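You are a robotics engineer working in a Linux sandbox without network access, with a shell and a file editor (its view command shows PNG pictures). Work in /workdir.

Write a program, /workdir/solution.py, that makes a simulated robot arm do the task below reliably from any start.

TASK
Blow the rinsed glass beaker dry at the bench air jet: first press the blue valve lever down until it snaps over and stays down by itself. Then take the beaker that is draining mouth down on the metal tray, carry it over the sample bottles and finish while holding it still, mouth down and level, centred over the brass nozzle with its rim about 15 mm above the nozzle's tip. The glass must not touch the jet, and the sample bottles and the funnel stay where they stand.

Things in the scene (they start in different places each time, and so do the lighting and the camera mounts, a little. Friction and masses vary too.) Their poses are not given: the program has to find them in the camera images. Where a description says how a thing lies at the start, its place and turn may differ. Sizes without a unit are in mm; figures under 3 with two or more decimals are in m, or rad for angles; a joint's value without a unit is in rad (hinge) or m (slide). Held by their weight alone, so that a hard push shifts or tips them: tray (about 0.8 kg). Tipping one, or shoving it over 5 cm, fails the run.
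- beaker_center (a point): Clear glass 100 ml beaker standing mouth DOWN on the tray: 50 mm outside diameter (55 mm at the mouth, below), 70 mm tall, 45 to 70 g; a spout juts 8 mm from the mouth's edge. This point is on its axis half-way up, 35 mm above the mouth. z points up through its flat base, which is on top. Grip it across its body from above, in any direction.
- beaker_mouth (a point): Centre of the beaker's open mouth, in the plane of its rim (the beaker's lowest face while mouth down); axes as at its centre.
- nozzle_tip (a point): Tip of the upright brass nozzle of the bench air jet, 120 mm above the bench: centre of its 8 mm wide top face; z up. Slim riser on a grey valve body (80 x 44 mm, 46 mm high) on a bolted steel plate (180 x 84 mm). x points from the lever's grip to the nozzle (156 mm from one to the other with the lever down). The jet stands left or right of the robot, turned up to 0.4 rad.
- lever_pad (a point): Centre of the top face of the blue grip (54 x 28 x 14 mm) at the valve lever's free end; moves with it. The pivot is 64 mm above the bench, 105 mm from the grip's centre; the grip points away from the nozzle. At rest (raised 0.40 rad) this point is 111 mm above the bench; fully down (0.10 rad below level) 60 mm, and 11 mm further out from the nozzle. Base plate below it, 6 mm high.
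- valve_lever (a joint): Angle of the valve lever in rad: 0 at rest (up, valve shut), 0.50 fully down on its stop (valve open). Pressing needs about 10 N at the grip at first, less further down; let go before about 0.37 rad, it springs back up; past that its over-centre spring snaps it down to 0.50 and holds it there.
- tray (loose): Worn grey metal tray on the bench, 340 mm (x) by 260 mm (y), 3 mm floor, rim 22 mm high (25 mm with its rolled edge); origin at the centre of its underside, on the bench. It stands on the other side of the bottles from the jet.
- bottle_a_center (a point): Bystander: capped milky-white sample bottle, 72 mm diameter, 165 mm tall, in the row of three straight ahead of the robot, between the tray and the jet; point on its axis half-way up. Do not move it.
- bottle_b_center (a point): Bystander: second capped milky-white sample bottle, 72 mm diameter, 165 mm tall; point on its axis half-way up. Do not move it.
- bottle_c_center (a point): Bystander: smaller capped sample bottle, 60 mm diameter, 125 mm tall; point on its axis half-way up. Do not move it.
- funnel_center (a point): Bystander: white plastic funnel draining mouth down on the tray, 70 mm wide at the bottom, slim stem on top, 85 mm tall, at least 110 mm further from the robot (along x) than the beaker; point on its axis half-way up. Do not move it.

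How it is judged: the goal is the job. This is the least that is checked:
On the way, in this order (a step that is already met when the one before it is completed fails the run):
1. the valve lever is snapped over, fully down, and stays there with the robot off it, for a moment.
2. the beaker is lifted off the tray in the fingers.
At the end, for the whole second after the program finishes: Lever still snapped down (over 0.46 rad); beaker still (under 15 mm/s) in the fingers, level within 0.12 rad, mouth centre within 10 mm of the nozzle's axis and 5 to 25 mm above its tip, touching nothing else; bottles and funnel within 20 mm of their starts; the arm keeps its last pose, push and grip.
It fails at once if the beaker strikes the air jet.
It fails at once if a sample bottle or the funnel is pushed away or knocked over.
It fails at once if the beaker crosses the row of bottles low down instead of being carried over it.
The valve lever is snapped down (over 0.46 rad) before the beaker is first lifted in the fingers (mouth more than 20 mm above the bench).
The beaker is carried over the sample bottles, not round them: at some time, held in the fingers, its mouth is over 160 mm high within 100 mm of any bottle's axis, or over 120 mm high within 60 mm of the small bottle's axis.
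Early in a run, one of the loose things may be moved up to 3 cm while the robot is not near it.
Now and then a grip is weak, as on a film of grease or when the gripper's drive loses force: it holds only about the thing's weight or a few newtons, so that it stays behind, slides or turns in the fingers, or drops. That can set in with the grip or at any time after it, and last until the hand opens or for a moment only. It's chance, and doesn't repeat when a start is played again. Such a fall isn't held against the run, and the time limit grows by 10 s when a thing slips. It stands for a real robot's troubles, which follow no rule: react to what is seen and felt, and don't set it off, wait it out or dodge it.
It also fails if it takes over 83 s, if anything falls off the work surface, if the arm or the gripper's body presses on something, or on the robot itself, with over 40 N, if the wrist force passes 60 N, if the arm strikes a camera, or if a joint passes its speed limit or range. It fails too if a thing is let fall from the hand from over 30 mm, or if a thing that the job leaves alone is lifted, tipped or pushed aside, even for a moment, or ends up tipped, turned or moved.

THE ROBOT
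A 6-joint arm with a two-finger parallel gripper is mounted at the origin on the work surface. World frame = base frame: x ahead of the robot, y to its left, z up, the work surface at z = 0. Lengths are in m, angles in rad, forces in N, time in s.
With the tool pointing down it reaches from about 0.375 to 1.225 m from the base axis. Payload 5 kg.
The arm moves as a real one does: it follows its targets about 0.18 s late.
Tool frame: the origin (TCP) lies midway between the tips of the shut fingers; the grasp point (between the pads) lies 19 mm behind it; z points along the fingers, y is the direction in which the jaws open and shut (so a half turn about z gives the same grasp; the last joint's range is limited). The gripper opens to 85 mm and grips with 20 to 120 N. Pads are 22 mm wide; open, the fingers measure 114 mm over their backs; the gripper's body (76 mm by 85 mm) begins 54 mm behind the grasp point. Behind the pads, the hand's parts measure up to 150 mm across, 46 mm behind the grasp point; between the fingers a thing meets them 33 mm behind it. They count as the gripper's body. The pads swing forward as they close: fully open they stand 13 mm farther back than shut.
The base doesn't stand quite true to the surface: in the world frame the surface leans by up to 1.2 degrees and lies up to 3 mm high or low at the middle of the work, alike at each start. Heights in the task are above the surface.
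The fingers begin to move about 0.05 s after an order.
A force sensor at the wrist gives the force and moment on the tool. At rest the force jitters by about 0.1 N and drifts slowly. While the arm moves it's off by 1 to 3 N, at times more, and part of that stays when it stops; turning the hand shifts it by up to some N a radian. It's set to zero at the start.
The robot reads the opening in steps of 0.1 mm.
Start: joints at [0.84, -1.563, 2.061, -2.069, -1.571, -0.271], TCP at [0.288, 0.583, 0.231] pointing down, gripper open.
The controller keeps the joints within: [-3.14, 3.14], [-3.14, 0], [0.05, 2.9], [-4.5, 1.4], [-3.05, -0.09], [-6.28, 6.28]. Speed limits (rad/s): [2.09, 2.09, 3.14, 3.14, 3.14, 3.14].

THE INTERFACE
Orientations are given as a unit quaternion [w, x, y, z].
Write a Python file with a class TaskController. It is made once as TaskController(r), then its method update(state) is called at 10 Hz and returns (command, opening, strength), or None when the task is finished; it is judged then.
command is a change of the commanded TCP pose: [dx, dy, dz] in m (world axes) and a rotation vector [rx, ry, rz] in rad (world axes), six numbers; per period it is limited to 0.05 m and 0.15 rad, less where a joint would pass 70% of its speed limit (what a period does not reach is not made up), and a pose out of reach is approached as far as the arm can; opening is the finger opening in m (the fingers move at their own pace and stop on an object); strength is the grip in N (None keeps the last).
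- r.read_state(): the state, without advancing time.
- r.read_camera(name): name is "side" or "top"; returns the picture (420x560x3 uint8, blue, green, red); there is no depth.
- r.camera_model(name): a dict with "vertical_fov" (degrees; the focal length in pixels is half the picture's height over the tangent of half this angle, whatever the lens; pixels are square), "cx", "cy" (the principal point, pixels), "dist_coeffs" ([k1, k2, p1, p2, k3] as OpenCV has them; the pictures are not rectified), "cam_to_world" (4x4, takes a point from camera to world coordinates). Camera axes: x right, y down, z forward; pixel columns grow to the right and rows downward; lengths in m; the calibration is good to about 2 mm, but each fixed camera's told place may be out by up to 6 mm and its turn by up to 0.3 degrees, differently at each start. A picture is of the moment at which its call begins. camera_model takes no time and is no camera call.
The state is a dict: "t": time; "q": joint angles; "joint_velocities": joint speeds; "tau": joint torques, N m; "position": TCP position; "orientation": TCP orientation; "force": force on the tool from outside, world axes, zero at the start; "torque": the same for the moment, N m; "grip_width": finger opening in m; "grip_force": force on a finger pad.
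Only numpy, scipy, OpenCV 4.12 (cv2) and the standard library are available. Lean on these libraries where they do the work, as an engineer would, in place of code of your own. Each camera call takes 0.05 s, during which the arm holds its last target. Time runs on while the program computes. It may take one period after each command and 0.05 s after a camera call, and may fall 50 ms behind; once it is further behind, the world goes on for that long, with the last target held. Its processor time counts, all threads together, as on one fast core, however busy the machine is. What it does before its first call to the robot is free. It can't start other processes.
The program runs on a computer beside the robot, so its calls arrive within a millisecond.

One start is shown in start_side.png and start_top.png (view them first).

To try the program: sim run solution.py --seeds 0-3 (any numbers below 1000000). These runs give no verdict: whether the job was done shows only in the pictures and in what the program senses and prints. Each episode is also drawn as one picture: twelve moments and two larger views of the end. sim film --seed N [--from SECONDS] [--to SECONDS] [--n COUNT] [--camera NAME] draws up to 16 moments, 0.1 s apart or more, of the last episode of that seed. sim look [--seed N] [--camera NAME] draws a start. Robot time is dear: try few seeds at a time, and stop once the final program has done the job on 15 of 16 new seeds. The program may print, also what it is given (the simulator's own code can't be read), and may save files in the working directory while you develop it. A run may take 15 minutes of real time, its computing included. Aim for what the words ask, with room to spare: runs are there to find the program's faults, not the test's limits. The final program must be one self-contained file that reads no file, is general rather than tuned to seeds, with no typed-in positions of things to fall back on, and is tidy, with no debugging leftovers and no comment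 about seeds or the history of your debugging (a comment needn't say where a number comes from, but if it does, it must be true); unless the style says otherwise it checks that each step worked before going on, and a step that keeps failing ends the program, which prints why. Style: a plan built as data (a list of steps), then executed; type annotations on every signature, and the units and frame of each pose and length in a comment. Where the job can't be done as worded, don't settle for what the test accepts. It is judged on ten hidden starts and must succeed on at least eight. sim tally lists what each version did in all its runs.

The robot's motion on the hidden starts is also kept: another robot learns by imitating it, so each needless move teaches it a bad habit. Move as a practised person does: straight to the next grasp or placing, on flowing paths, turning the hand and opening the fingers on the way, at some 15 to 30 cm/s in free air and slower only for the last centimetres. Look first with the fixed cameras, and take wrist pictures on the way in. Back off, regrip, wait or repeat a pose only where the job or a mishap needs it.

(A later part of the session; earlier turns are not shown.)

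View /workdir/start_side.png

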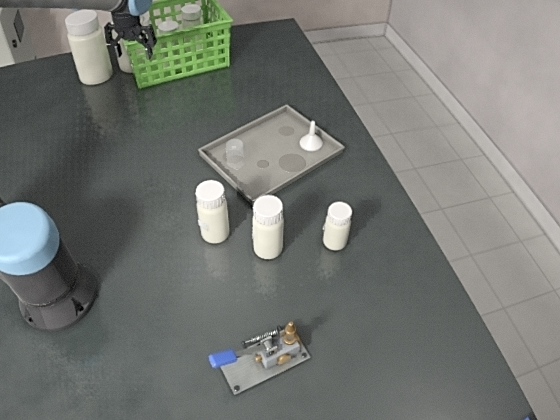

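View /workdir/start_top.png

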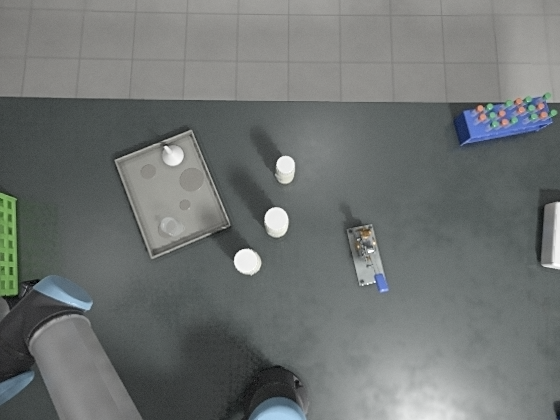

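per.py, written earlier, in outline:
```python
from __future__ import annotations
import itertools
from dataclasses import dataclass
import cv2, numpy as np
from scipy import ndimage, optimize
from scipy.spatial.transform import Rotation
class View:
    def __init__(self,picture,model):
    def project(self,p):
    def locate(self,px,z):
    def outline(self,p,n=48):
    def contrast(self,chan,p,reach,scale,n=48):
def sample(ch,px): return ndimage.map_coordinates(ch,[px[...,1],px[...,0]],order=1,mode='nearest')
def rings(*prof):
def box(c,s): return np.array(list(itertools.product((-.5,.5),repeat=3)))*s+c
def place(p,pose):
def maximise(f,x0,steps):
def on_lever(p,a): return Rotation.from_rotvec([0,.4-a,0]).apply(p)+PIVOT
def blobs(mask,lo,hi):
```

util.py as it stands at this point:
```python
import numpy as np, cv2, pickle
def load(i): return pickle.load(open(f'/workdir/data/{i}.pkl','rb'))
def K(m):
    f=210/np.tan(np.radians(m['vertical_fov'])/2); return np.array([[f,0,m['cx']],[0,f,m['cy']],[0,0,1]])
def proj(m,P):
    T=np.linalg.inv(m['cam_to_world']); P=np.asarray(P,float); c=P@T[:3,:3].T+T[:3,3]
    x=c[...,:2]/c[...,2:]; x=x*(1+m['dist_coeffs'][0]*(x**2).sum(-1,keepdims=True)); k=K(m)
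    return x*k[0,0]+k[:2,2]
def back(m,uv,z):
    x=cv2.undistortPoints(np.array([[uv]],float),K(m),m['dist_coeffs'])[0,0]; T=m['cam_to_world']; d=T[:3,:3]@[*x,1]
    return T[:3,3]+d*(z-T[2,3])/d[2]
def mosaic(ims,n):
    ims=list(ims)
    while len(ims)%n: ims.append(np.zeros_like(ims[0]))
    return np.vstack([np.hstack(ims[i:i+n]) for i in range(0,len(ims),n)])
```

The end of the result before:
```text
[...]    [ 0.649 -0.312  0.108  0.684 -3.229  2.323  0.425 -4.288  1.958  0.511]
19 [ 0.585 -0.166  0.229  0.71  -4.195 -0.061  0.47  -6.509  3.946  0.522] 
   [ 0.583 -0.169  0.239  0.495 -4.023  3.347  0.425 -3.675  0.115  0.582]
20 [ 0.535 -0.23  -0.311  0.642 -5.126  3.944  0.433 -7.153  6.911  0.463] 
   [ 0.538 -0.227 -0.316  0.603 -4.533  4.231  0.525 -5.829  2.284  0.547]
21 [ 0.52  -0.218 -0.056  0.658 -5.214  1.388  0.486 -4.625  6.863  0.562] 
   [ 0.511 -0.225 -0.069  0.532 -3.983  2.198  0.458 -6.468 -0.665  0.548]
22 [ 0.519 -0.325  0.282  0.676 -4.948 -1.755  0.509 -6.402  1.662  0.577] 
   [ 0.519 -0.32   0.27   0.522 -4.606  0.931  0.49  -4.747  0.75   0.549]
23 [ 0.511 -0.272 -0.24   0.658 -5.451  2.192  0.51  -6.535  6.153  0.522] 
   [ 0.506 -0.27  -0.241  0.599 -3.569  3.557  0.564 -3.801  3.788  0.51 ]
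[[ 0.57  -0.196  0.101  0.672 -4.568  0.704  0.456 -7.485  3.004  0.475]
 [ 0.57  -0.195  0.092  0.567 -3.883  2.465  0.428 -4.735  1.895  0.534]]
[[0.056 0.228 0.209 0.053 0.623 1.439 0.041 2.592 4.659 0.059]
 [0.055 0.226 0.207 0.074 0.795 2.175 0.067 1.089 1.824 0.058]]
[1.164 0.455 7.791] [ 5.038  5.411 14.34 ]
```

```bash
cd /workdir; cat > per2.py <<'E'
from per import *
import per
def contrast(v,chan,shape,shifts,reach,scale,n=48):
    px=v.project(shape); order=cv2.convexHull(px.astype(np.float32),returnPoints=False)[:,0]; order=np.r_[order,order[0]]
    e=np.diff(px[order],axis=0); L=np.linalg.norm(e,axis=1); s=np.r_[0,np.cumsum(L)]
    at=(np.arange(n)+.5)/n*s[-1]; i=np.searchsorted(s,at)-1
    pts=shape[order[i]]+(shape[order[i+1]]-shape[order[i]])*((at-s[i])/L[i])[:,None]
    out=reach*(e[i]/L[i,None])[:,::-1]*[1,-1]
    u=v.project(pts+shifts[:,None])
    f=lambda q:cv2.remap(chan,q.astype(np.float32),None,cv2.INTER_LINEAR,borderMode=cv2.BORDER_REPLICATE)
    return np.tanh((f(u-out)-f(u+out))/scale).mean(1)
def grid(hx,hy,st):
    X,Y=np.meshgrid(np.arange(-hx,hx+1e-9,st),np.arange(-hy,hy+1e-9,st)); return np.c_[X.ravel(),Y.ravel(),0*X.ravel()]
Z=np.zeros((1,3))
TRAY=box([0,0,.0125],[.34,.26,.025])
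def find_tray(top,side):
    X,Y=np.meshgrid(np.arange(.25,.95,.005),np.arange(.03,.65,.005)*side)
    t=sample(top.tint,top.project(np.stack([X,Y,0*X+.02],-1)))
    t=np.clip((t-np.median(t))*600+128,0,255).astype(np.uint8)
    m=cv2.threshold(t,0,1,cv2.THRESH_BINARY_INV+cv2.THRESH_OTSU)[1]
    m=ndimage.binary_fill_holes(m).astype(np.uint8)
    m=cv2.morphologyEx(m,cv2.MORPH_OPEN,cv2.getStructuringElement(cv2.MORPH_ELLIPSE,(31,31)))>0
    P=np.c_[X[m],Y[m]].astype(np.float32)
    c,(w,h),a=cv2.minAreaRect(P); a=np.radians(a)+(np.pi/2 if h>w else 0); a=(a+np.pi/2)%np.pi-np.pi/2
    return np.array([*c,a]),(w,h)
BEAKER=rings((.0275,0),(.025,.008),(.025,.07))
FUNNEL=rings((.035,0),(.01,.042))
BOT=[rings((.036,0),(.036,.135),(.032,.165)),rings((.030,0),(.030,.1),(.027,.125))]
E
cat > t2.py <<'E'
from per2 import *; from util import load,mosaic
import pickle,time
np.set_printoptions(precision=3,suppress=True,linewidth=200)
J=pickle.load(open('jet.pkl','rb')); ims=[[],[]]; OBS=[]
for i in range(24):
    d=load(i); V=[View(d['img'][c][0],d['model'][c]) for c in('top','side')]
    t0=time.time()
    tr,wh=find_tray(V[0],-np.sign(J[i,0,1])); T=[]
    for v in V:
        x,s=maximise(lambda x:contrast(v,-v.tint,place(TRAY,x),Z,4,.08,96)[0],tr,[.008,.008,.04])
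        x,s=maximise(lambda x:contrast(v,-v.tint,place(TRAY,x),Z,2,.08,96)[0],x,[.003,.003,.02]); T.append(x)
    OBS.append((i,.012,T[0][:2],T[1][:2],'tray')); OBS.append((i,.006,J[i,0,:2],J[i,1,:2],'jet'))
    c=np.r_[T[0][:2],.003]; G=place(grid(.145,.105,.005),[0,0,T[0][2]])
    sf=sum(contrast(v,v.grey,FUNNEL+c,G,2.5,.2)+contrast(v,v.tint,FUNNEL+c,G,2.5,.03) for v in V)/4
    sb=[contrast(v,v.tint,BEAKER+c,G,3,.02) for v in V]; sb=(sb[0]+sb[1])/2
    f=c+G[sf.argmax()]; b=c+G[sb.argmax()]
    far=np.linalg.norm(G+c-b,axis=1)>.035; ff=np.linalg.norm(G+c-f,axis=1)>.035
    B=[]
    for v in V:
        g=grid(.015,.015,.001); s=contrast(v,v.tint,BEAKER+b,g,1.5,.03); B.append(np.r_[(b+g[s.argmax()])[:2],s.max()])
    OBS.append((i,.038,B[0][:2],B[1][:2],'beaker'))
    c=np.array([.6,0,0]); G=grid(.3,.12,.005)
    S=np.array([sum(contrast(v,v.grey,s+c,G,3,.4) for v in V)/2 for s in BOT]); bs=[]
    for k in range(4):
        a,j=np.unravel_index(S.argmax(),S.shape); bs.append((a,c+G[j],S.max())); S[:,np.linalg.norm(G-G[j],axis=1)<.06]=-1
    print(i,np.array(wh),'fun %.2f %.2f  beak %.2f %.2f'%(sf.max(),sf[ff].max(),sb.max(),sb[far].max()),B[0],B[1],((B[0]-B[1])[:2]-(T[0]-T[1])[:2])*1e3,[(int(a),round(float(s),2)) for a,_,s in bs],'%.2f'%(time.time()-t0))
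    for k,v in enumerate(V):
        im=cv2.resize(v.picture,None,fx=2,fy=2)
        for sh in [place(TRAY,T[k]),FUNNEL+f,BEAKER+[*B[k][:2],.003]]+[BOT[a]+p for a,p,_ in bs[:3]]:
            cv2.polylines(im,[cv2.convexHull(((v.project(sh)*2+.5)*16).astype(np.int32))],True,(0,0,255),1,cv2.LINE_AA,4)
        ims[k].append(im[180:620,220:900] if k==0 else im[160:840,260:940])
pickle.dump(OBS,open('obs.pkl','wb'))
cv2.imwrite('pics/a.png',mosaic([ims[0][i] for i in (0,1,7,9,11,12,15,16,21)],3));cv2.imwrite('pics/b.png',mosaic([ims[1][i] for i in (0,1,7,9,11,12,15,16,21)],3))
E
python3 t2.py
```

View /workdir/pics/b.png

```text
0 [0.274 0.352] fun 0.66 0.35  beak 0.68 0.52 [0.456 0.155 0.451] [0.448 0.15  0.44 ] [ 5.008 -0.689] [(0, 0.91), (0, 0.89), (1, 0.87), (0, 0.41)] 0.40
1 [0.615 0.695] fun 0.46 0.22  beak 0.84 0.29 [ 0.55  -0.262  0.619] [ 0.553 -0.272  0.543] [-55.006 -41.828] [(0, 0.84), (1, 0.79), (0, 0.77), (1, 0.26)] 0.33
2 [0.272 0.353] fun 0.70 0.42  beak 0.92 0.58 [0.586 0.265 0.669] [0.583 0.265 0.641] [6.52  4.546] [(1, 0.97), (0, 0.91), (0, 0.79), (1, 0.23)] 0.37
3 [0.272 0.35 ] fun 0.61 0.46  beak 0.94 0.39 [0.396 0.244 0.665] [0.397 0.239 0.685] [1.296 3.344] [(0, 0.95), (0, 0.95), (1, 0.93), (0, 0.21)] 0.32
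4 [0.615 0.695] fun 0.31 0.23  beak 0.92 0.29 [ 0.582 -0.294  0.661] [ 0.585 -0.292  0.639] [-23.346 -30.799] [(0, 0.94), (1, 0.94), (0, 0.92), (0, 0.26)] 0.33
5 [0.615 0.695] fun 0.65 0.23  beak 0.48 0.46 [ 0.644 -0.317  0.248] [ 0.645 -0.324  0.291] [ 4.573 39.672] [(0, 0.95), (1, 0.93), (0, 0.92), (1, 0.18)] 0.33
6 [0.355 0.278] fun 0.63 0.48  beak 0.90 0.36 [0.455 0.301 0.73 ] [0.463 0.301 0.688] [-3.011  5.562] [(0, 0.97), (1, 0.97), (0, 0.87), (0, 0.28)] 0.34
7 [0.272 0.353] fun 0.69 0.42  beak 0.93 0.47 [0.603 0.223 0.689] [0.6   0.226 0.667] [-0.353  0.913] [(0, 0.9), (0, 0.89), (1, 0.83), (1, 0.32)] 0.31
8 [0.351 0.271] fun 0.57 0.41  beak 0.84 0.39 [0.48  0.289 0.561] [0.476 0.279 0.603] [-2.057  1.23 ] [(1, 0.95), (0, 0.94), (0, 0.83), (1, 0.28)] 0.30
9 [0.272 0.354] fun 0.48 0.40  beak 0.37 0.37 [0.742 0.171 0.249] [0.732 0.168 0.332] [-0.403  0.464] [(0, 0.84), (0, 0.84), (1, 0.8), (1, 0.4)] 0.37
10 [0.615 0.695] fun 0.55 0.24  beak 0.79 0.55 [ 0.521 -0.289  0.527] [ 0.521 -0.278  0.517] [  8.788 -13.178] [(1, 0.9), (0, 0.83), (0, 0.8), (1, 0.26)] 0.37
11 [0.615 0.695] fun 0.57 0.26  beak 0.77 0.37 [ 0.517 -0.399  0.546] [ 0.525 -0.393  0.491] [  5.903 -44.906] [(1, 0.93), (0, 0.91), (0, 0.84), (1, 0.22)] 0.37
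12 [0.352 0.275] fun 0.53 0.43  beak 0.86 0.41 [0.509 0.253 0.637] [0.499 0.251 0.643] [3.439 2.324] [(1, 0.95), (0, 0.89), (0, 0.8), (1, 0.37)] 0.35
13 [0.615 0.695] fun 0.63 0.32  beak 0.93 0.38 [ 0.51  -0.399  0.682] [ 0.501 -0.394  0.711] [-11.16    5.393] [(0, 0.94), (0, 0.93), (1, 0.89), (1, 0.24)] 0.36
14 [0.272 0.352] fun 0.69 0.33  beak 0.87 0.49 [0.541 0.275 0.653] [0.541 0.26  0.585] [7.429 1.078] [(0, 0.95), (1, 0.95), (0, 0.92), (1, 0.27)] 0.32
15 [0.277 0.357] fun 0.55 0.38  beak 0.65 0.37 [0.384 0.245 0.368] [0.381 0.241 0.362] [ 3.828 -1.849] [(1, 0.93), (0, 0.91), (0, 0.81), (0, 0.41)] 0.30
16 [0.615 0.695] fun 0.13 0.13  beak 0.37 0.34 [ 0.465 -0.245  0.297] [ 0.465 -0.25   0.219] [3.071 6.509] [(1, 0.9), (0, 0.89), (0, 0.88), (1, 0.42)] 0.26
17 [0.352 0.271] fun 0.60 0.40  beak 0.89 0.33 [0.472 0.327 0.626] [0.475 0.317 0.674] [1.312 3.304] [(0, 0.96), (1, 0.96), (0, 0.93), (1, 0.25)] 0.26
18 [0.27 0.35] fun 0.70 0.31  beak 0.72 0.49 [0.614 0.212 0.415] [0.613 0.218 0.439] [4.464 1.663] [(1, 0.96), (0, 0.92), (0, 0.91), (1, 0.33)] 0.27
19 [0.354 0.272] fun 0.70 0.44  beak 0.95 0.47 [0.553 0.244 0.697] [0.551 0.237 0.725] [2.532 1.158] [(0, 0.97), (0, 0.96), (1, 0.95), (1, 0.21)] 0.30
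20 [0.352 0.273] fun 0.67 0.53  beak 0.94 0.48 [0.498 0.283 0.698] [0.497 0.275 0.692] [-0.877  4.812] [(0, 0.96), (1, 0.95), (0, 0.93), (1, 0.27)] 0.30
21 [0.276 0.357] fun 0.62 0.55  beak 0.79 0.59 [0.661 0.284 0.718] [0.651 0.269 0.579] [0.493 1.378] [(0, 0.92), (1, 0.88), (0, 0.86), (1, 0.38)] 0.27
22 [0.345 0.275] fun 0.73 0.49  beak 0.83 0.54 [0.583 0.365 0.693] [0.579 0.36  0.492] [5.868 6.094] [(1, 0.95), (0, 0.93), (0, 0.93), (0, 0.28)] 0.30
23 [0.272 0.352] fun 0.54 0.35  beak 0.90 0.45 [0.56  0.255 0.665] [0.549 0.251 0.704] [ 4.201 -2.542] [(0, 0.94), (1, 0.93), (0, 0.91), (1, 0.33)] 0.32
```

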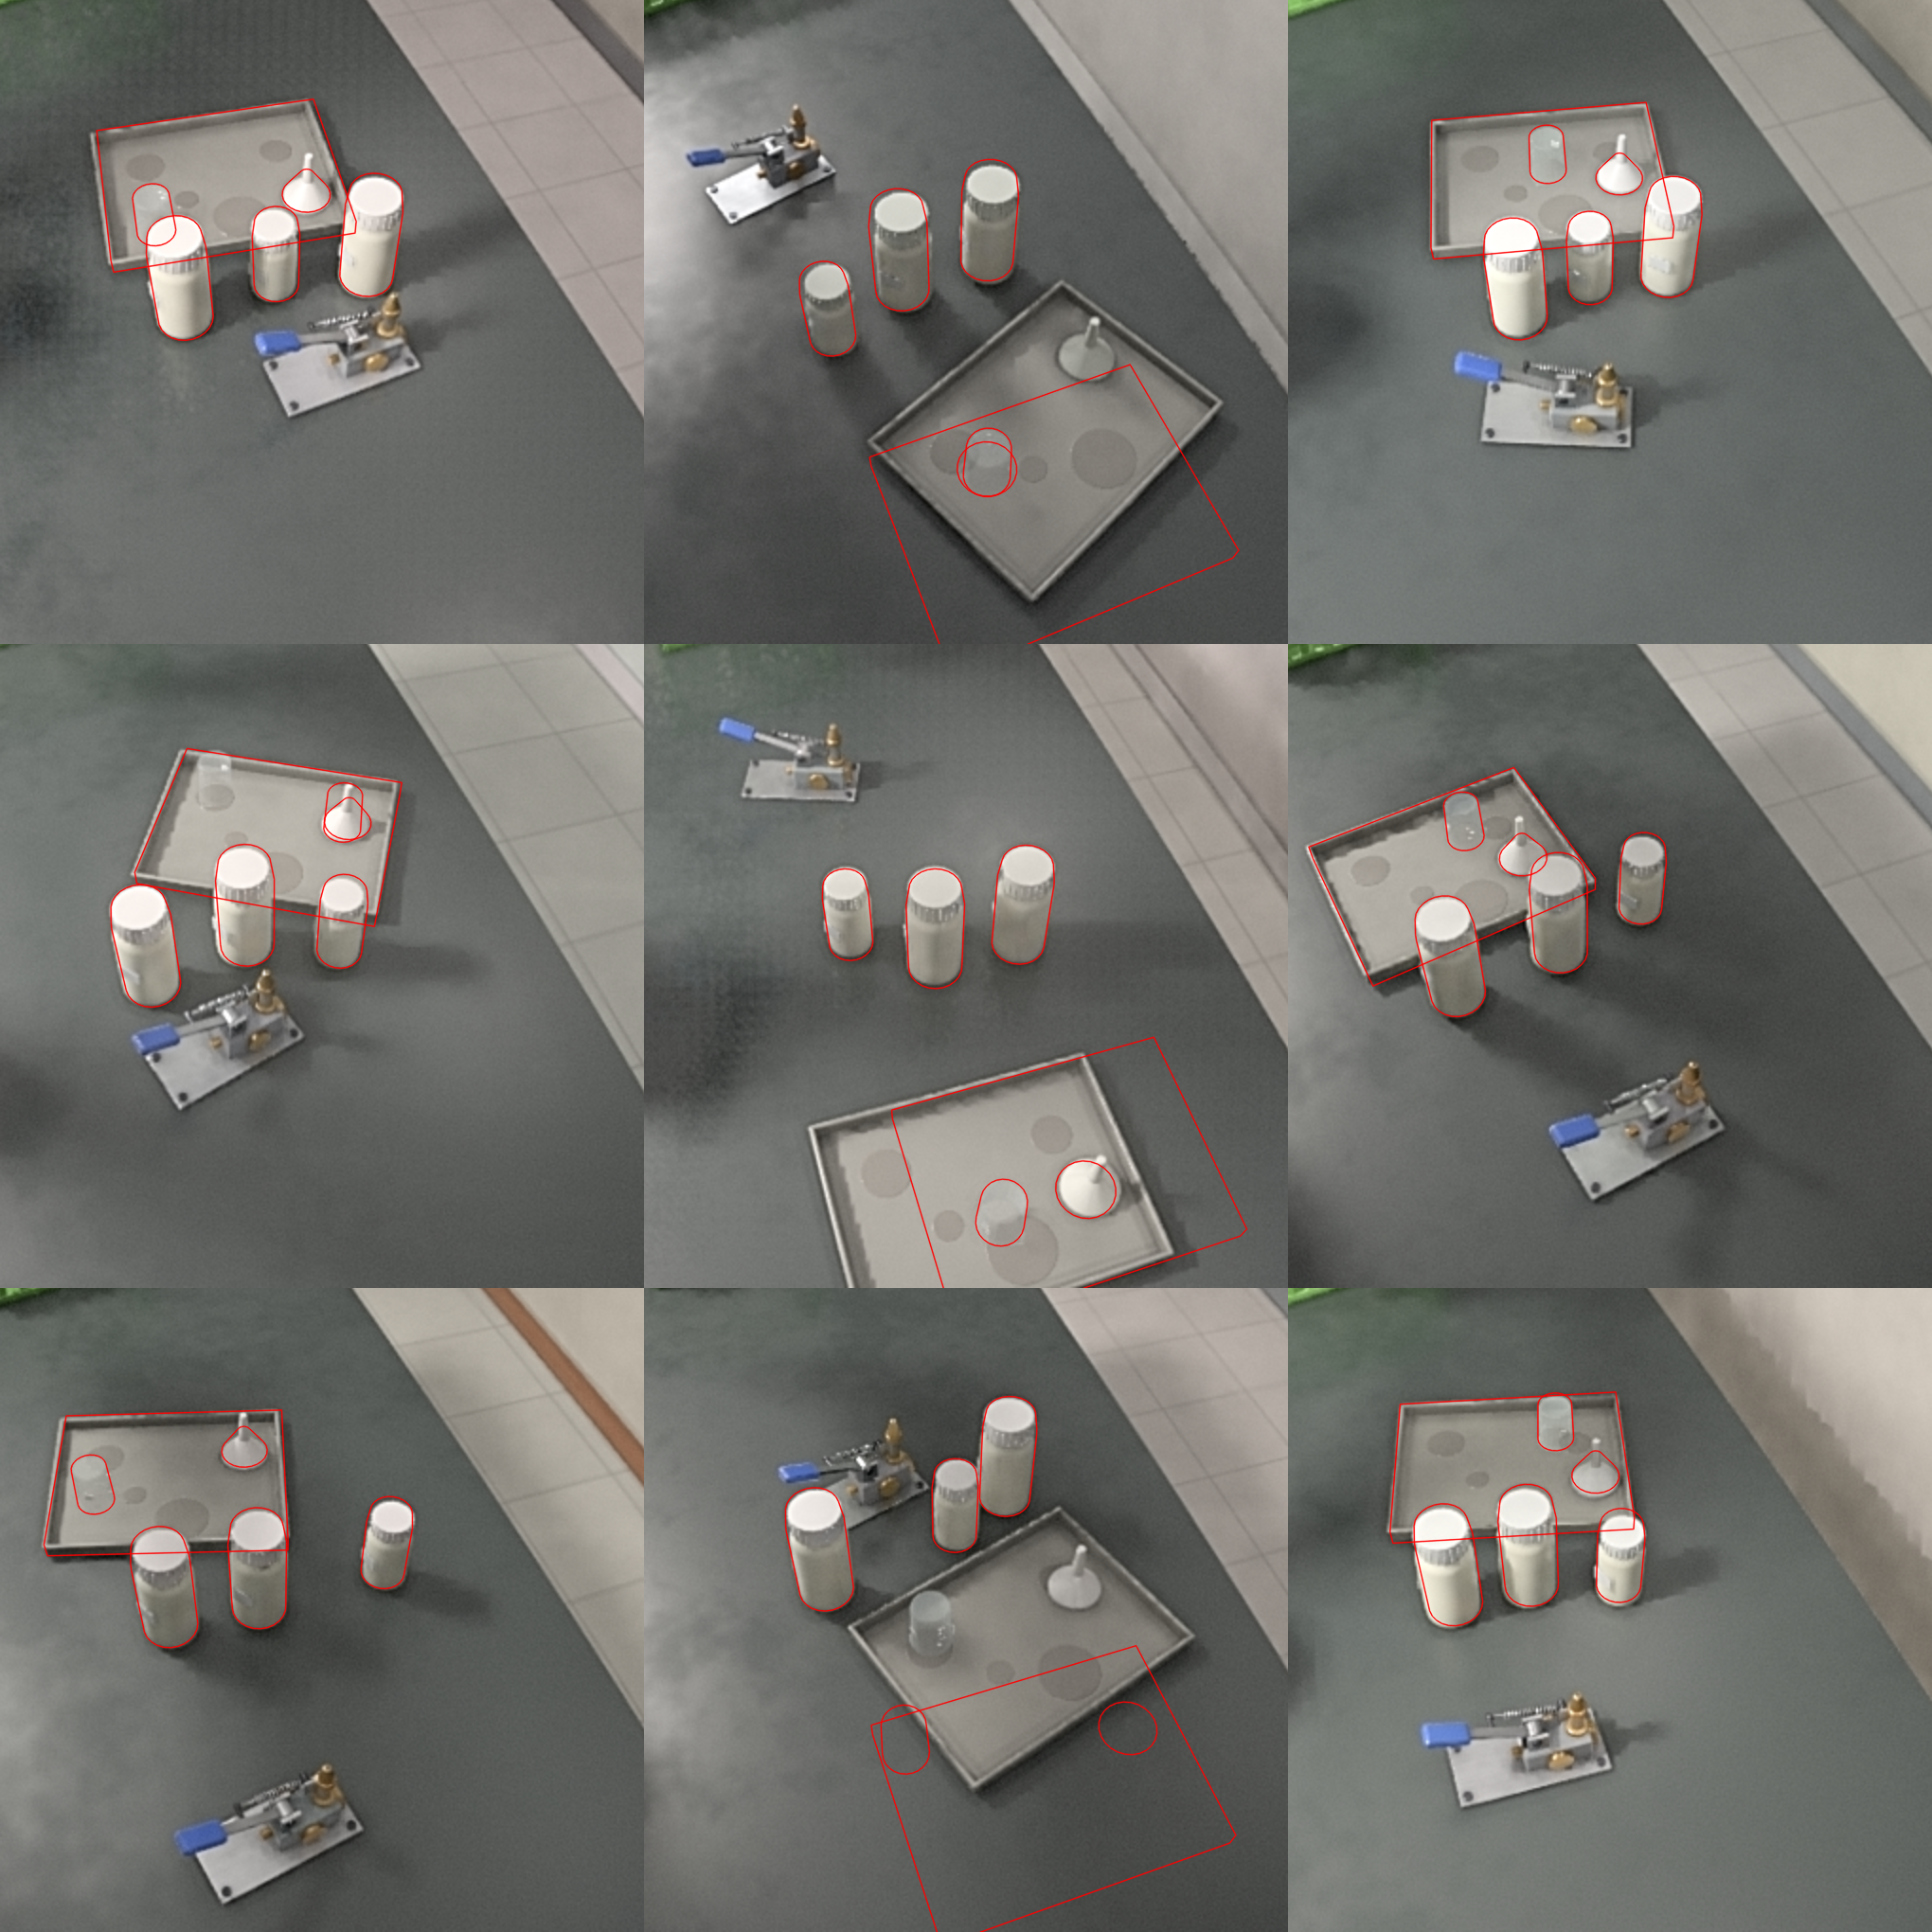

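```bash
cd /workdir; cat > t3.py <<'E'
from per2 import *; from util import load,mosaic
import pickle,time
np.set_printoptions(precision=2,suppress=True,linewidth=200)
J=pickle.load(open('jet.pkl','rb')); ims=[[],[]]; OBS=[]; RES=[]; crops=[]
TRAY=box([0,0,.0125],[.346,.266,.025])
TOP=rings((.0245,.07))
for i in range(24):
    d=load(i); V=[View(d['img'][c][0],d['model'][c]) for c in('top','side')]
    t0=time.time(); c=[.58,-.3*np.sign(J[i,0,1])]; G=grid(.2,.2,.0125); ys=np.arange(-.7,.71,.1)
    S=np.array([contrast(V[0],-V[0].tint,place(TRAY,[*c,y]),G,5,.08,32) for y in ys]); a,j=np.unravel_index(S.argmax(),S.shape); tr=np.r_[c+G[j,:2],ys[a]]; T=[]
    for v in V:
        x,s=maximise(lambda x:contrast(v,-v.tint,place(TRAY,x),Z,4,.08,96)[0],tr,[.008,.008,.04])
        x,s=maximise(lambda x:contrast(v,-v.tint,place(TRAY,x),Z,2,.15,96)[0],x,[.003,.003,.02]); T.append(x)
    OBS.append((i,.012,T[0][:2],T[1][:2],'tray')); OBS.append((i,.006,J[i,0,:2],J[i,1,:2],'jet'))
    G=place(grid(.145,.105,.005),[0,0,T[0][2]]); sf=0; sb=0
    for v,t in zip(V,T):
        c=np.r_[t[:2],.003]
        fl=np.zeros(v.tint.shape,np.uint8); cv2.fillConvexPoly(fl,cv2.convexHull(v.project(place(box([0,0,.0125],[.325,.245,.02]),t)).astype(np.int32)),1)
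        med=np.median(v.tint[fl>0]); v.glass=np.where(fl>0,v.tint,med).astype(np.float32)
        sf=sf+(contrast(v,v.grey,FUNNEL+c,G,2.5,.2)+contrast(v,v.glass,FUNNEL+c,G,2.5,.03))/4
        sb=sb+(contrast(v,v.glass,BEAKER+c,G,3,.02)*2+contrast(v,v.grey,TOP+c,G,1.5,.05))/6
    c=np.r_[T[0][:2],.003]
    sf[G[:,0]<0]=-1; f=c+G[sf.argmax()]; sb[G[:,0]+c[0]>f[0]-.06]=-1; b=c+G[sb.argmax()]
    far=np.linalg.norm(G+c-b,axis=1)>.035; ff=np.linalg.norm(G+c-f,axis=1)>.035
    B=[];F=[]
    for v in V:
        g=grid(.018,.018,.001); s1=contrast(v,v.glass,BEAKER+b,g,2,.04);s2=contrast(v,v.grey,BEAKER+b,g,1,.06);s3=contrast(v,v.grey,TOP+b,g,1,.06)
        B.append([(b+g[s.argmax()])[:2] for s in (s1,s1+s2/2,s1+s3/2,s1+s2/3+s3/3)])
        s=contrast(v,v.grey,FUNNEL+f,g,1,.2)+contrast(v,v.glass,FUNNEL+f,g,2,.04); F.append((f+g[s.argmax()])[:2])
        p=v.project(np.r_[B[-1][3],.038]); im=cv2.getRectSubPix(v.picture,(48,48),tuple(p)).astype(float); im=np.clip((im-np.median(im))*3+128,0,255).astype(np.uint8); im=cv2.resize(im,None,fx=5,fy=5,interpolation=cv2.INTER_CUBIC)
        for q in (v.project(BEAKER+[*B[-1][3],.003])-p+23.5)*5+2: cv2.circle(im,tuple(np.round(q).astype(int)),1,(0,0,255),-1)
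        crops.append(im)
    B=np.array(B); OBS.append((i,.038,B[0,3],B[1,3],'beaker')); OBS.append((i,.01,F[0],F[1],'funnel'))
    res=((B[0]-B[1])-(T[0]-T[1])[:2])*1e3; RES.append(res)
    print(i,T[0],'tray %.2f fun %.2f %.2f  beak %.2f %.2f'%(S.max(),sf.max(),sf[ff].max(),sb.max(),sb[far].max()),b,res.ravel(),((F[0]-F[1])-(T[0]-T[1])[:2])*1e3,'%.2f'%(time.time()-t0))
print(np.mean(RES,0).ravel(),np.std(RES,0).ravel())
pickle.dump(OBS,open('obs.pkl','wb')); cv2.imwrite('pics/a.png',mosaic(crops,8))
# bench plane from stereo
for kinds in (('tray','jet','beaker','funnel'),('jet',),('tray',),('beaker',),('funnel',)):
  A=[];z=[]
  for i,h,p,q,k in OBS:
    if k not in kinds: continue
    m=load(i)['model']; e0,e1=m['top']['cam_to_world'][:3,3],m['side']['cam_to_world'][:3,3]
    a=(p-e0[:2])/(h-e0[2])-(q-e1[:2])/(h-e1[2]); z.append(-(p-q)@a/(a@a)); A.append([1,p[0]-.55,p[1]])
  A=np.array(A); s=np.linalg.lstsq(A,z,rcond=None)[0]; r=z-A@s; print(kinds,s*1e3,r.std()*1e3,np.sqrt(np.diag(np.linalg.inv(A.T@A)))*r.std()*1e3)
E
python3 t3.py
```

View /workdir/pics/a.png

```text
0 [ 0.56  0.21 -0.1 ] tray 0.67 fun 0.69 0.42  beak 0.75 0.31 [0.45 0.16 0.  ] [ 2.07 -0.1   2.07 -1.1   2.07 -1.1   3.07 -1.1 ] [ 2.07 -3.1 ] 0.44
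1 [ 0.64 -0.24  0.42] tray 0.62 fun 0.69 0.27  beak 0.85 0.25 [ 0.55 -0.26  0.  ] [4.29 1.36 3.29 2.36 1.29 2.36 2.29 2.36] [2.29 0.36] 0.36
2 [ 0.62  0.3  -0.08] tray 0.69 fun 0.68 0.42  beak 0.83 0.29 [0.58 0.26 0.  ] [6.5  5.74 6.5  5.74 6.5  6.74 5.5  5.74] [6.5  2.74] 0.37
3 [ 0.46  0.29 -0.07] tray 0.69 fun 0.60 0.27  beak 0.91 0.32 [0.39 0.24 0.  ] [1.61 3.67 1.61 1.67 0.61 1.67 0.61 1.67] [1.61 0.67] 0.33
4 [ 0.63 -0.26  0.21] tray 0.64 fun 0.71 0.24  beak 0.79 0.24 [ 0.58 -0.3   0.  ] [5.09 0.42 4.09 5.42 4.09 3.42 4.09 3.42] [ 3.09 -0.58] 0.34
5 [ 0.53 -0.36 -0.25] tray 0.61 fun 0.65 0.25  beak 0.56 0.22 [ 0.54 -0.31  0.  ] [ 1.2  -3.19  5.2   0.81  4.2  -0.19  5.2   0.81] [ 3.2  -5.19] 0.33
6 [0.53 0.27 0.4 ] tray 0.60 fun 0.65 0.28  beak 0.88 0.37 [0.45 0.3  0.  ] [-0.34  2.28  0.66  1.28 -0.34  6.28  0.66  3.28] [-0.34  2.28] 0.20
7 [ 0.6   0.21 -0.24] tray 0.68 fun 0.70 0.44  beak 0.89 0.28 [0.6  0.22 0.  ] [ 0.4   1.89  0.4   1.89 -1.6   1.89 -0.6   1.89] [-0.6  -3.11] 0.29
8 [0.53 0.33 0.39] tray 0.67 fun 0.57 0.33  beak 0.79 0.26 [0.48 0.29 0.  ] [-3.    3.74 -2.    2.74 -3.    5.74 -2.    4.74] [-3.    2.74] 0.32
9 [ 0.64  0.19 -0.48] tray 0.67 fun 0.56 0.35  beak 0.67 0.18 [0.58 0.29 0.  ] [ 6.99  7.92  3.99 -2.08  2.99  1.92  3.99 -0.08] [ 1.99 -4.08] 0.32
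10 [ 0.48 -0.34 -0.46] tray 0.63 fun 0.65 0.27  beak 0.79 0.20 [ 0.52 -0.28  0.  ] [ 0.21 -4.16  1.21 -2.16  1.21 -3.16  1.21 -2.16] [-1.79 -7.16] 0.33
11 [ 0.51 -0.37  0.01] tray 0.64 fun 0.66 0.26  beak 0.76 0.20 [ 0.51 -0.4   0.  ] [ 5.06 -3.89  5.06 -2.89  3.06 -0.89  4.06 -1.89] [ 5.06 -4.89] 0.34
12 [0.47 0.19 0.12] tray 0.64 fun 0.55 0.40  beak 0.87 0.26 [0.5  0.25 0.  ] [4.46 0.68 4.46 1.68 5.46 1.68 5.46 1.68] [ 2.46 -5.32] 0.29
13 [ 0.56 -0.39  0.06] tray 0.56 fun 0.63 0.32  beak 0.88 0.26 [ 0.5  -0.39  0.  ] [ 7.63 -6.65  7.63 -5.65  7.63 -5.65  6.63 -4.65] [ 6.63 -6.65] 0.31
14 [ 0.52  0.33 -0.15] tray 0.66 fun 0.70 0.32  beak 0.79 0.34 [0.54 0.27 0.  ] [7.27 4.98 7.27 1.98 7.27 5.98 6.27 5.98] [7.27 1.98] 0.32
15 [ 0.49  0.24 -0.27] tray 0.55 fun 0.56 0.35  beak 0.62 0.42 [0.38 0.24 0.  ] [ 6.76  7.43 12.76 19.43  6.76  7.43  6.76  6.43] [5.76 6.43] 0.34
16 [ 0.64 -0.15  0.32] tray 0.67 fun 0.71 0.25  beak 0.86 0.22 [ 0.53 -0.11  0.  ] [ 0.79  3.97 -0.21  3.97 -3.21  4.97 -2.21  5.97] [-0.21 -0.03] 0.31
17 [0.49 0.3  0.24] tray 0.64 fun 0.59 0.25  beak 0.85 0.30 [0.47 0.32 0.  ] [-3.19  3.14 -2.19  2.14 -3.19  6.14 -3.19  3.14] [-2.19  2.14] 0.34
18 [ 0.63  0.23 -0.02] tray 0.71 fun 0.71 0.28  beak 0.73 0.27 [0.61 0.21 0.  ] [5.6  2.29 6.6  0.29 5.6  2.29 5.6  1.29] [5.6  0.29] 0.35
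19 [0.62 0.29 0.1 ] tray 0.62 fun 0.70 0.27  beak 0.92 0.26 [0.55 0.24 0.  ] [1.   6.02 1.   4.02 0.   6.02 1.   5.02] [0.   4.02] 0.31
20 [0.58 0.31 0.25] tray 0.65 fun 0.67 0.24  beak 0.91 0.40 [0.49 0.28 0.  ] [2.44 4.98 2.44 4.98 2.44 6.98 1.44 5.98] [2.44 0.98] 0.33
21 [ 0.58  0.25 -0.29] tray 0.59 fun 0.74 0.57  beak 0.27 0.24 [0.46 0.28 0.  ] [-21.3   -5.85 -17.3  -10.85 -18.3  -10.85 -17.3  -10.85] [2.7  0.15] 0.37
22 [ 0.62  0.31 -0.06] tray 0.68 fun 0.73 0.29  beak 0.84 0.41 [0.58 0.36 0.  ] [ 4.81  1.39  4.81 -0.61  5.81  1.39  5.81  0.39] [ 6.81 -3.61] 0.35
23 [ 0.64  0.26 -0.28] tray 0.69 fun 0.58 0.25  beak 0.86 0.43 [0.56 0.25 0.  ] [3.91 6.62 1.91 6.62 3.91 8.62 3.91 7.62] [4.91 4.62] 0.34
[2.09 1.86 2.55 1.74 1.72 2.49 2.01 1.94] [5.74 4.03 5.28 5.28 5.29 4.48 4.95 4.06]
('tray', 'jet', 'beaker', 'funnel') [ -1.18  13.69 -10.43] 7.412031050584646 [0.84 9.2  2.82]
('jet',) [-1.88 12.89 -8.33] 7.309092639086422 [ 1.76 26.74  6.58]
('tray',) [-0.32 12.56 -6.3 ] 6.904589519771136 [ 1.55 22.9   5.36]
('beaker',) [-2.04 12.31 -9.95] 6.951522904314537 [ 1.66 23.72  5.49]
('funnel',) [  2.28  -2.56 -19.46] 7.688926696056385 [ 3.63 25.75  6.03]
```

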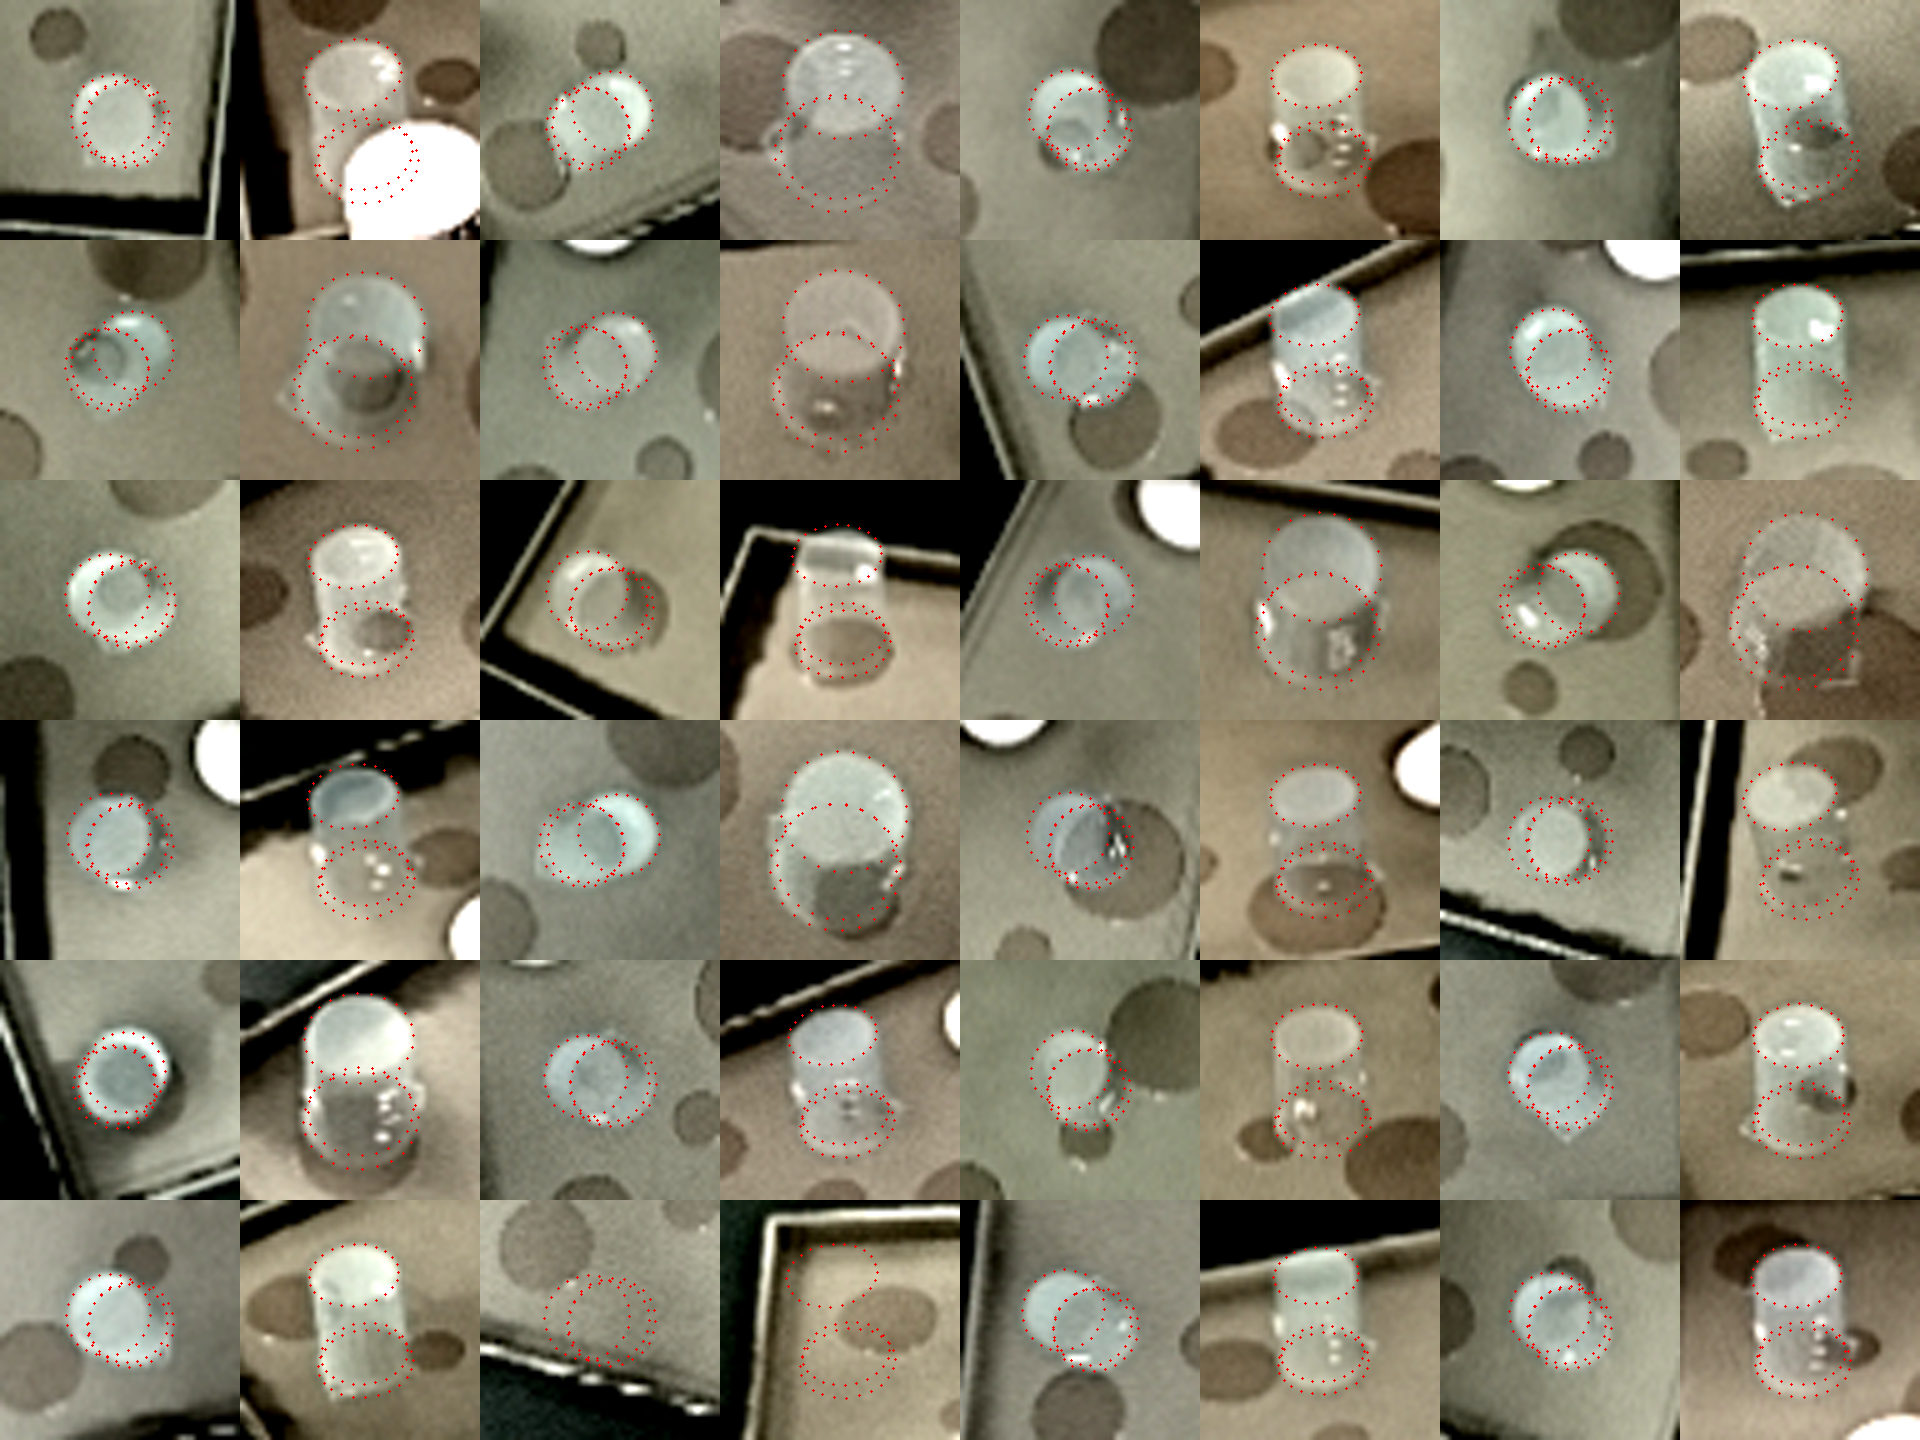

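```bash
cd /workdir; cat > touch.py <<'E'
import numpy as np
class TaskController:
    def __init__(s,r):
        s.r=r; s.p=r.read_state()['position'].copy(); s.g=s.run(); s.d=np.zeros(3)
    def go(s,q,v=.25,log=False):
        q=np.array(q,float); a=s.p.copy(); n=int(np.linalg.norm(q-a)/v*10*1.3)+2
        for i in range(1,n+1):
            u=i/n; u=u*u*(3-2*u)
            if log:
                if i in(8,12): s.r.read_camera('side')
                if i==12: s.r.read_camera('top')
                print('%.3f'%s.st['t'],np.round(s.p*1e3,1),np.round(s.st['position']*1e3,1),np.round(s.st['force'],1))
            yield a+(q-a)*u
    def run(s):
        for k,(x,y) in enumerate([(.28,.42),(.78,.5),(.8,-.35),(.3,-.44)]):
            yield from s.go((x,y,.23),log=k==1); yield from s.go((x,y,.017))
            for _ in range(6): yield s.p
            f0=s.st['force'][2]; print('rest err',np.round((s.st['position']-s.p)*1e3,2),s.st['grip_width'])
            while s.st['force'][2]-f0<2.5: 
                yield s.p-[0,0,.0005]
            print('touch',np.round(s.st['position']*1e3,2),s.st['force'][2]-f0,s.p[2])
            yield from s.go((x,y,.23))
    def update(s,st):
        s.st=st; q=next(s.g,None)
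        if q is None: return None
        d=q-s.p; s.p=q
        return np.r_[d,0,0,0],0.,40
E
sim run touch.py --seeds 21; sim run touch.py --seeds 9 | grep -e touch -e seed -e peaks
```

```text
seed 21: ran (40.55 s)
  peaks (forces smoothed over 0.04 s; joint_speed as a share of its limit): {'wrist_N': 39.37, 'joint_speed': 0.21}
  printed:
    rest err [0.01 0.   0.03] 0.0
    touch [280.06 420.03  -3.07] 16.284801908036666 -0.004000000000000024
    8.500 [280. 420. 230.] [280.5 420.4 216.8] [-0.  -0.7  1.2]
    8.600 [281.9 420.3 230. ] [280.5 420.2 224.5] [ 0.2 -0.4  0.4]
    8.700 [287.3 421.2 230. ] [281.5 420.3 228. ] [ 0.2 -0.3 -0.2]
    8.800 [296.  422.6 230. ] [285.  420.9 229.3] [-0.6 -0.2 -0.2]
    8.900 [307.7 424.4 230. ] [291.3 421.9 229.8] [-0.6 -0.1  0.4]
    9.000 [322.1 426.7 230. ] [300.7 423.4 229.9] [-0.  -0.1  0.2]
    9.100 [339.  429.4 230. ] [312.9 425.4 230.1] [-0.2 -1.1 -0.1]
    9.200 [358.1 432.5 230. ] [327.8 427.8 230.2] [0.9 1.3 0.2]
    9.350 [379.1 435.9 230. ] [350.5 431.5 230.2] [-0.7  0.4  0.5]
    9.450 [401.8 439.5 230. ] [366.7 434.1 230.2] [-0.  -0.5 -0.5]
    9.550 [425.8 443.3 230. ] [386.6 437.4 230.3] [0.2 0.3 0.4]
    9.650 [450.9 447.3 230. ] [408.9 441.  230.4] [ 1.2  0.7 -0. ]
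    9.850 [476.8 451.5 230. ] [445.1 446.6 230.2] [-0.  -0.3 -0.8]
    9.950 [503.3 455.7 230. ] [462.8 449.5 230.3] [ 0.4 -1.  -0.7]
    10.050 [530. 460. 230.] [485.6 453.3 230.4] [ 0.7  0.6 -0.2]
    10.150 [556.7 464.3 230. ] [510.9 457.3 230.5] [-0.1 -1.3  0.2]
    10.250 [583.2 468.5 230. ] [537.  461.5 230.6] [-0.9 -1.3  1.2]
    10.350 [609.1 472.7 230. ] [563.4 465.8 230.5] [0.2 0.4 1.5]
    10.450 [634.2 476.7 230. ] [589.6 469.9 230.5] [0.2 0.5 0.2]
    10.550 [658.2 480.5 230. ] [615.1 474.  230.5] [ 1.  -0.5  0. ]
    10.650 [680.9 484.1 230. ] [639.9 477.9 230.5] [0.5 0.8 0.8]
    10.750 [701.9 487.5 230. ] [663.3 481.6 230.4] [0.2 0.6 0.7]
    10.850 [721.  490.6 230. ] [685.4 485.1 230.4] [ 0.4  0.5 -0.6]
    10.950 [737.9 493.3 230. ] [705.8 488.3 230.3] [-0.1  0.1  0.2]
    11.050 [752.3 495.6 230. ] [724.2 491.2 230.2] [ 0.1  0.5 -0.2]
    11.150 [764.  497.4 230. ] [740.3 493.7 230.2] [ 0.8  0.  -1.2]
    11.250 [772.7 498.8 230. ] [753.9 495.8 230.1] [ 0.7 -0.2  0.1]
    11.350 [778.1 499.7 230. ] [764.6 497.5 230. ] [ 1.1  0.3 -0.2]
    rest err [ 0.02 -0.05  0.01] 0.0
    touch [780.01 500.    -9.11] 3.7865187951963204 -0.01000000000000003
    rest err [ 0.01 -0.01  0.02] 0.0
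    touch [ 800.1  -350.08    1.69] 11.520209845450474 0.0004999999999999757
    rest err [-0.01 -0.01  0.04] 0.0
    touch [ 300.06 -440.09    8.08] 29.199879667289157 0.0069999999999999785
seed 21 drawn, picture: /workdir/pics/film_25_21.png
1 run
seed 9: ran (40.55 s)
  peaks (forces smoothed over 0.04 s; joint_speed as a share of its limit): {'wrist_N': 37.87, 'joint_speed': 0.21}
    touch [280.11 420.06  -3.03] 14.608613841695512 -0.004000000000000024
    touch [780.04 500.09  -9.07] 2.531733694132381 -0.01000000000000003
    touch [ 800.16 -349.98    1.71] 11.19689201889521 0.0004999999999999757
    touch [ 300.07 -440.07    8.11] 27.956117137887308 0.0069999999999999785
seed 9 drawn, picture: /workdir/pics/film_26_9.png
```

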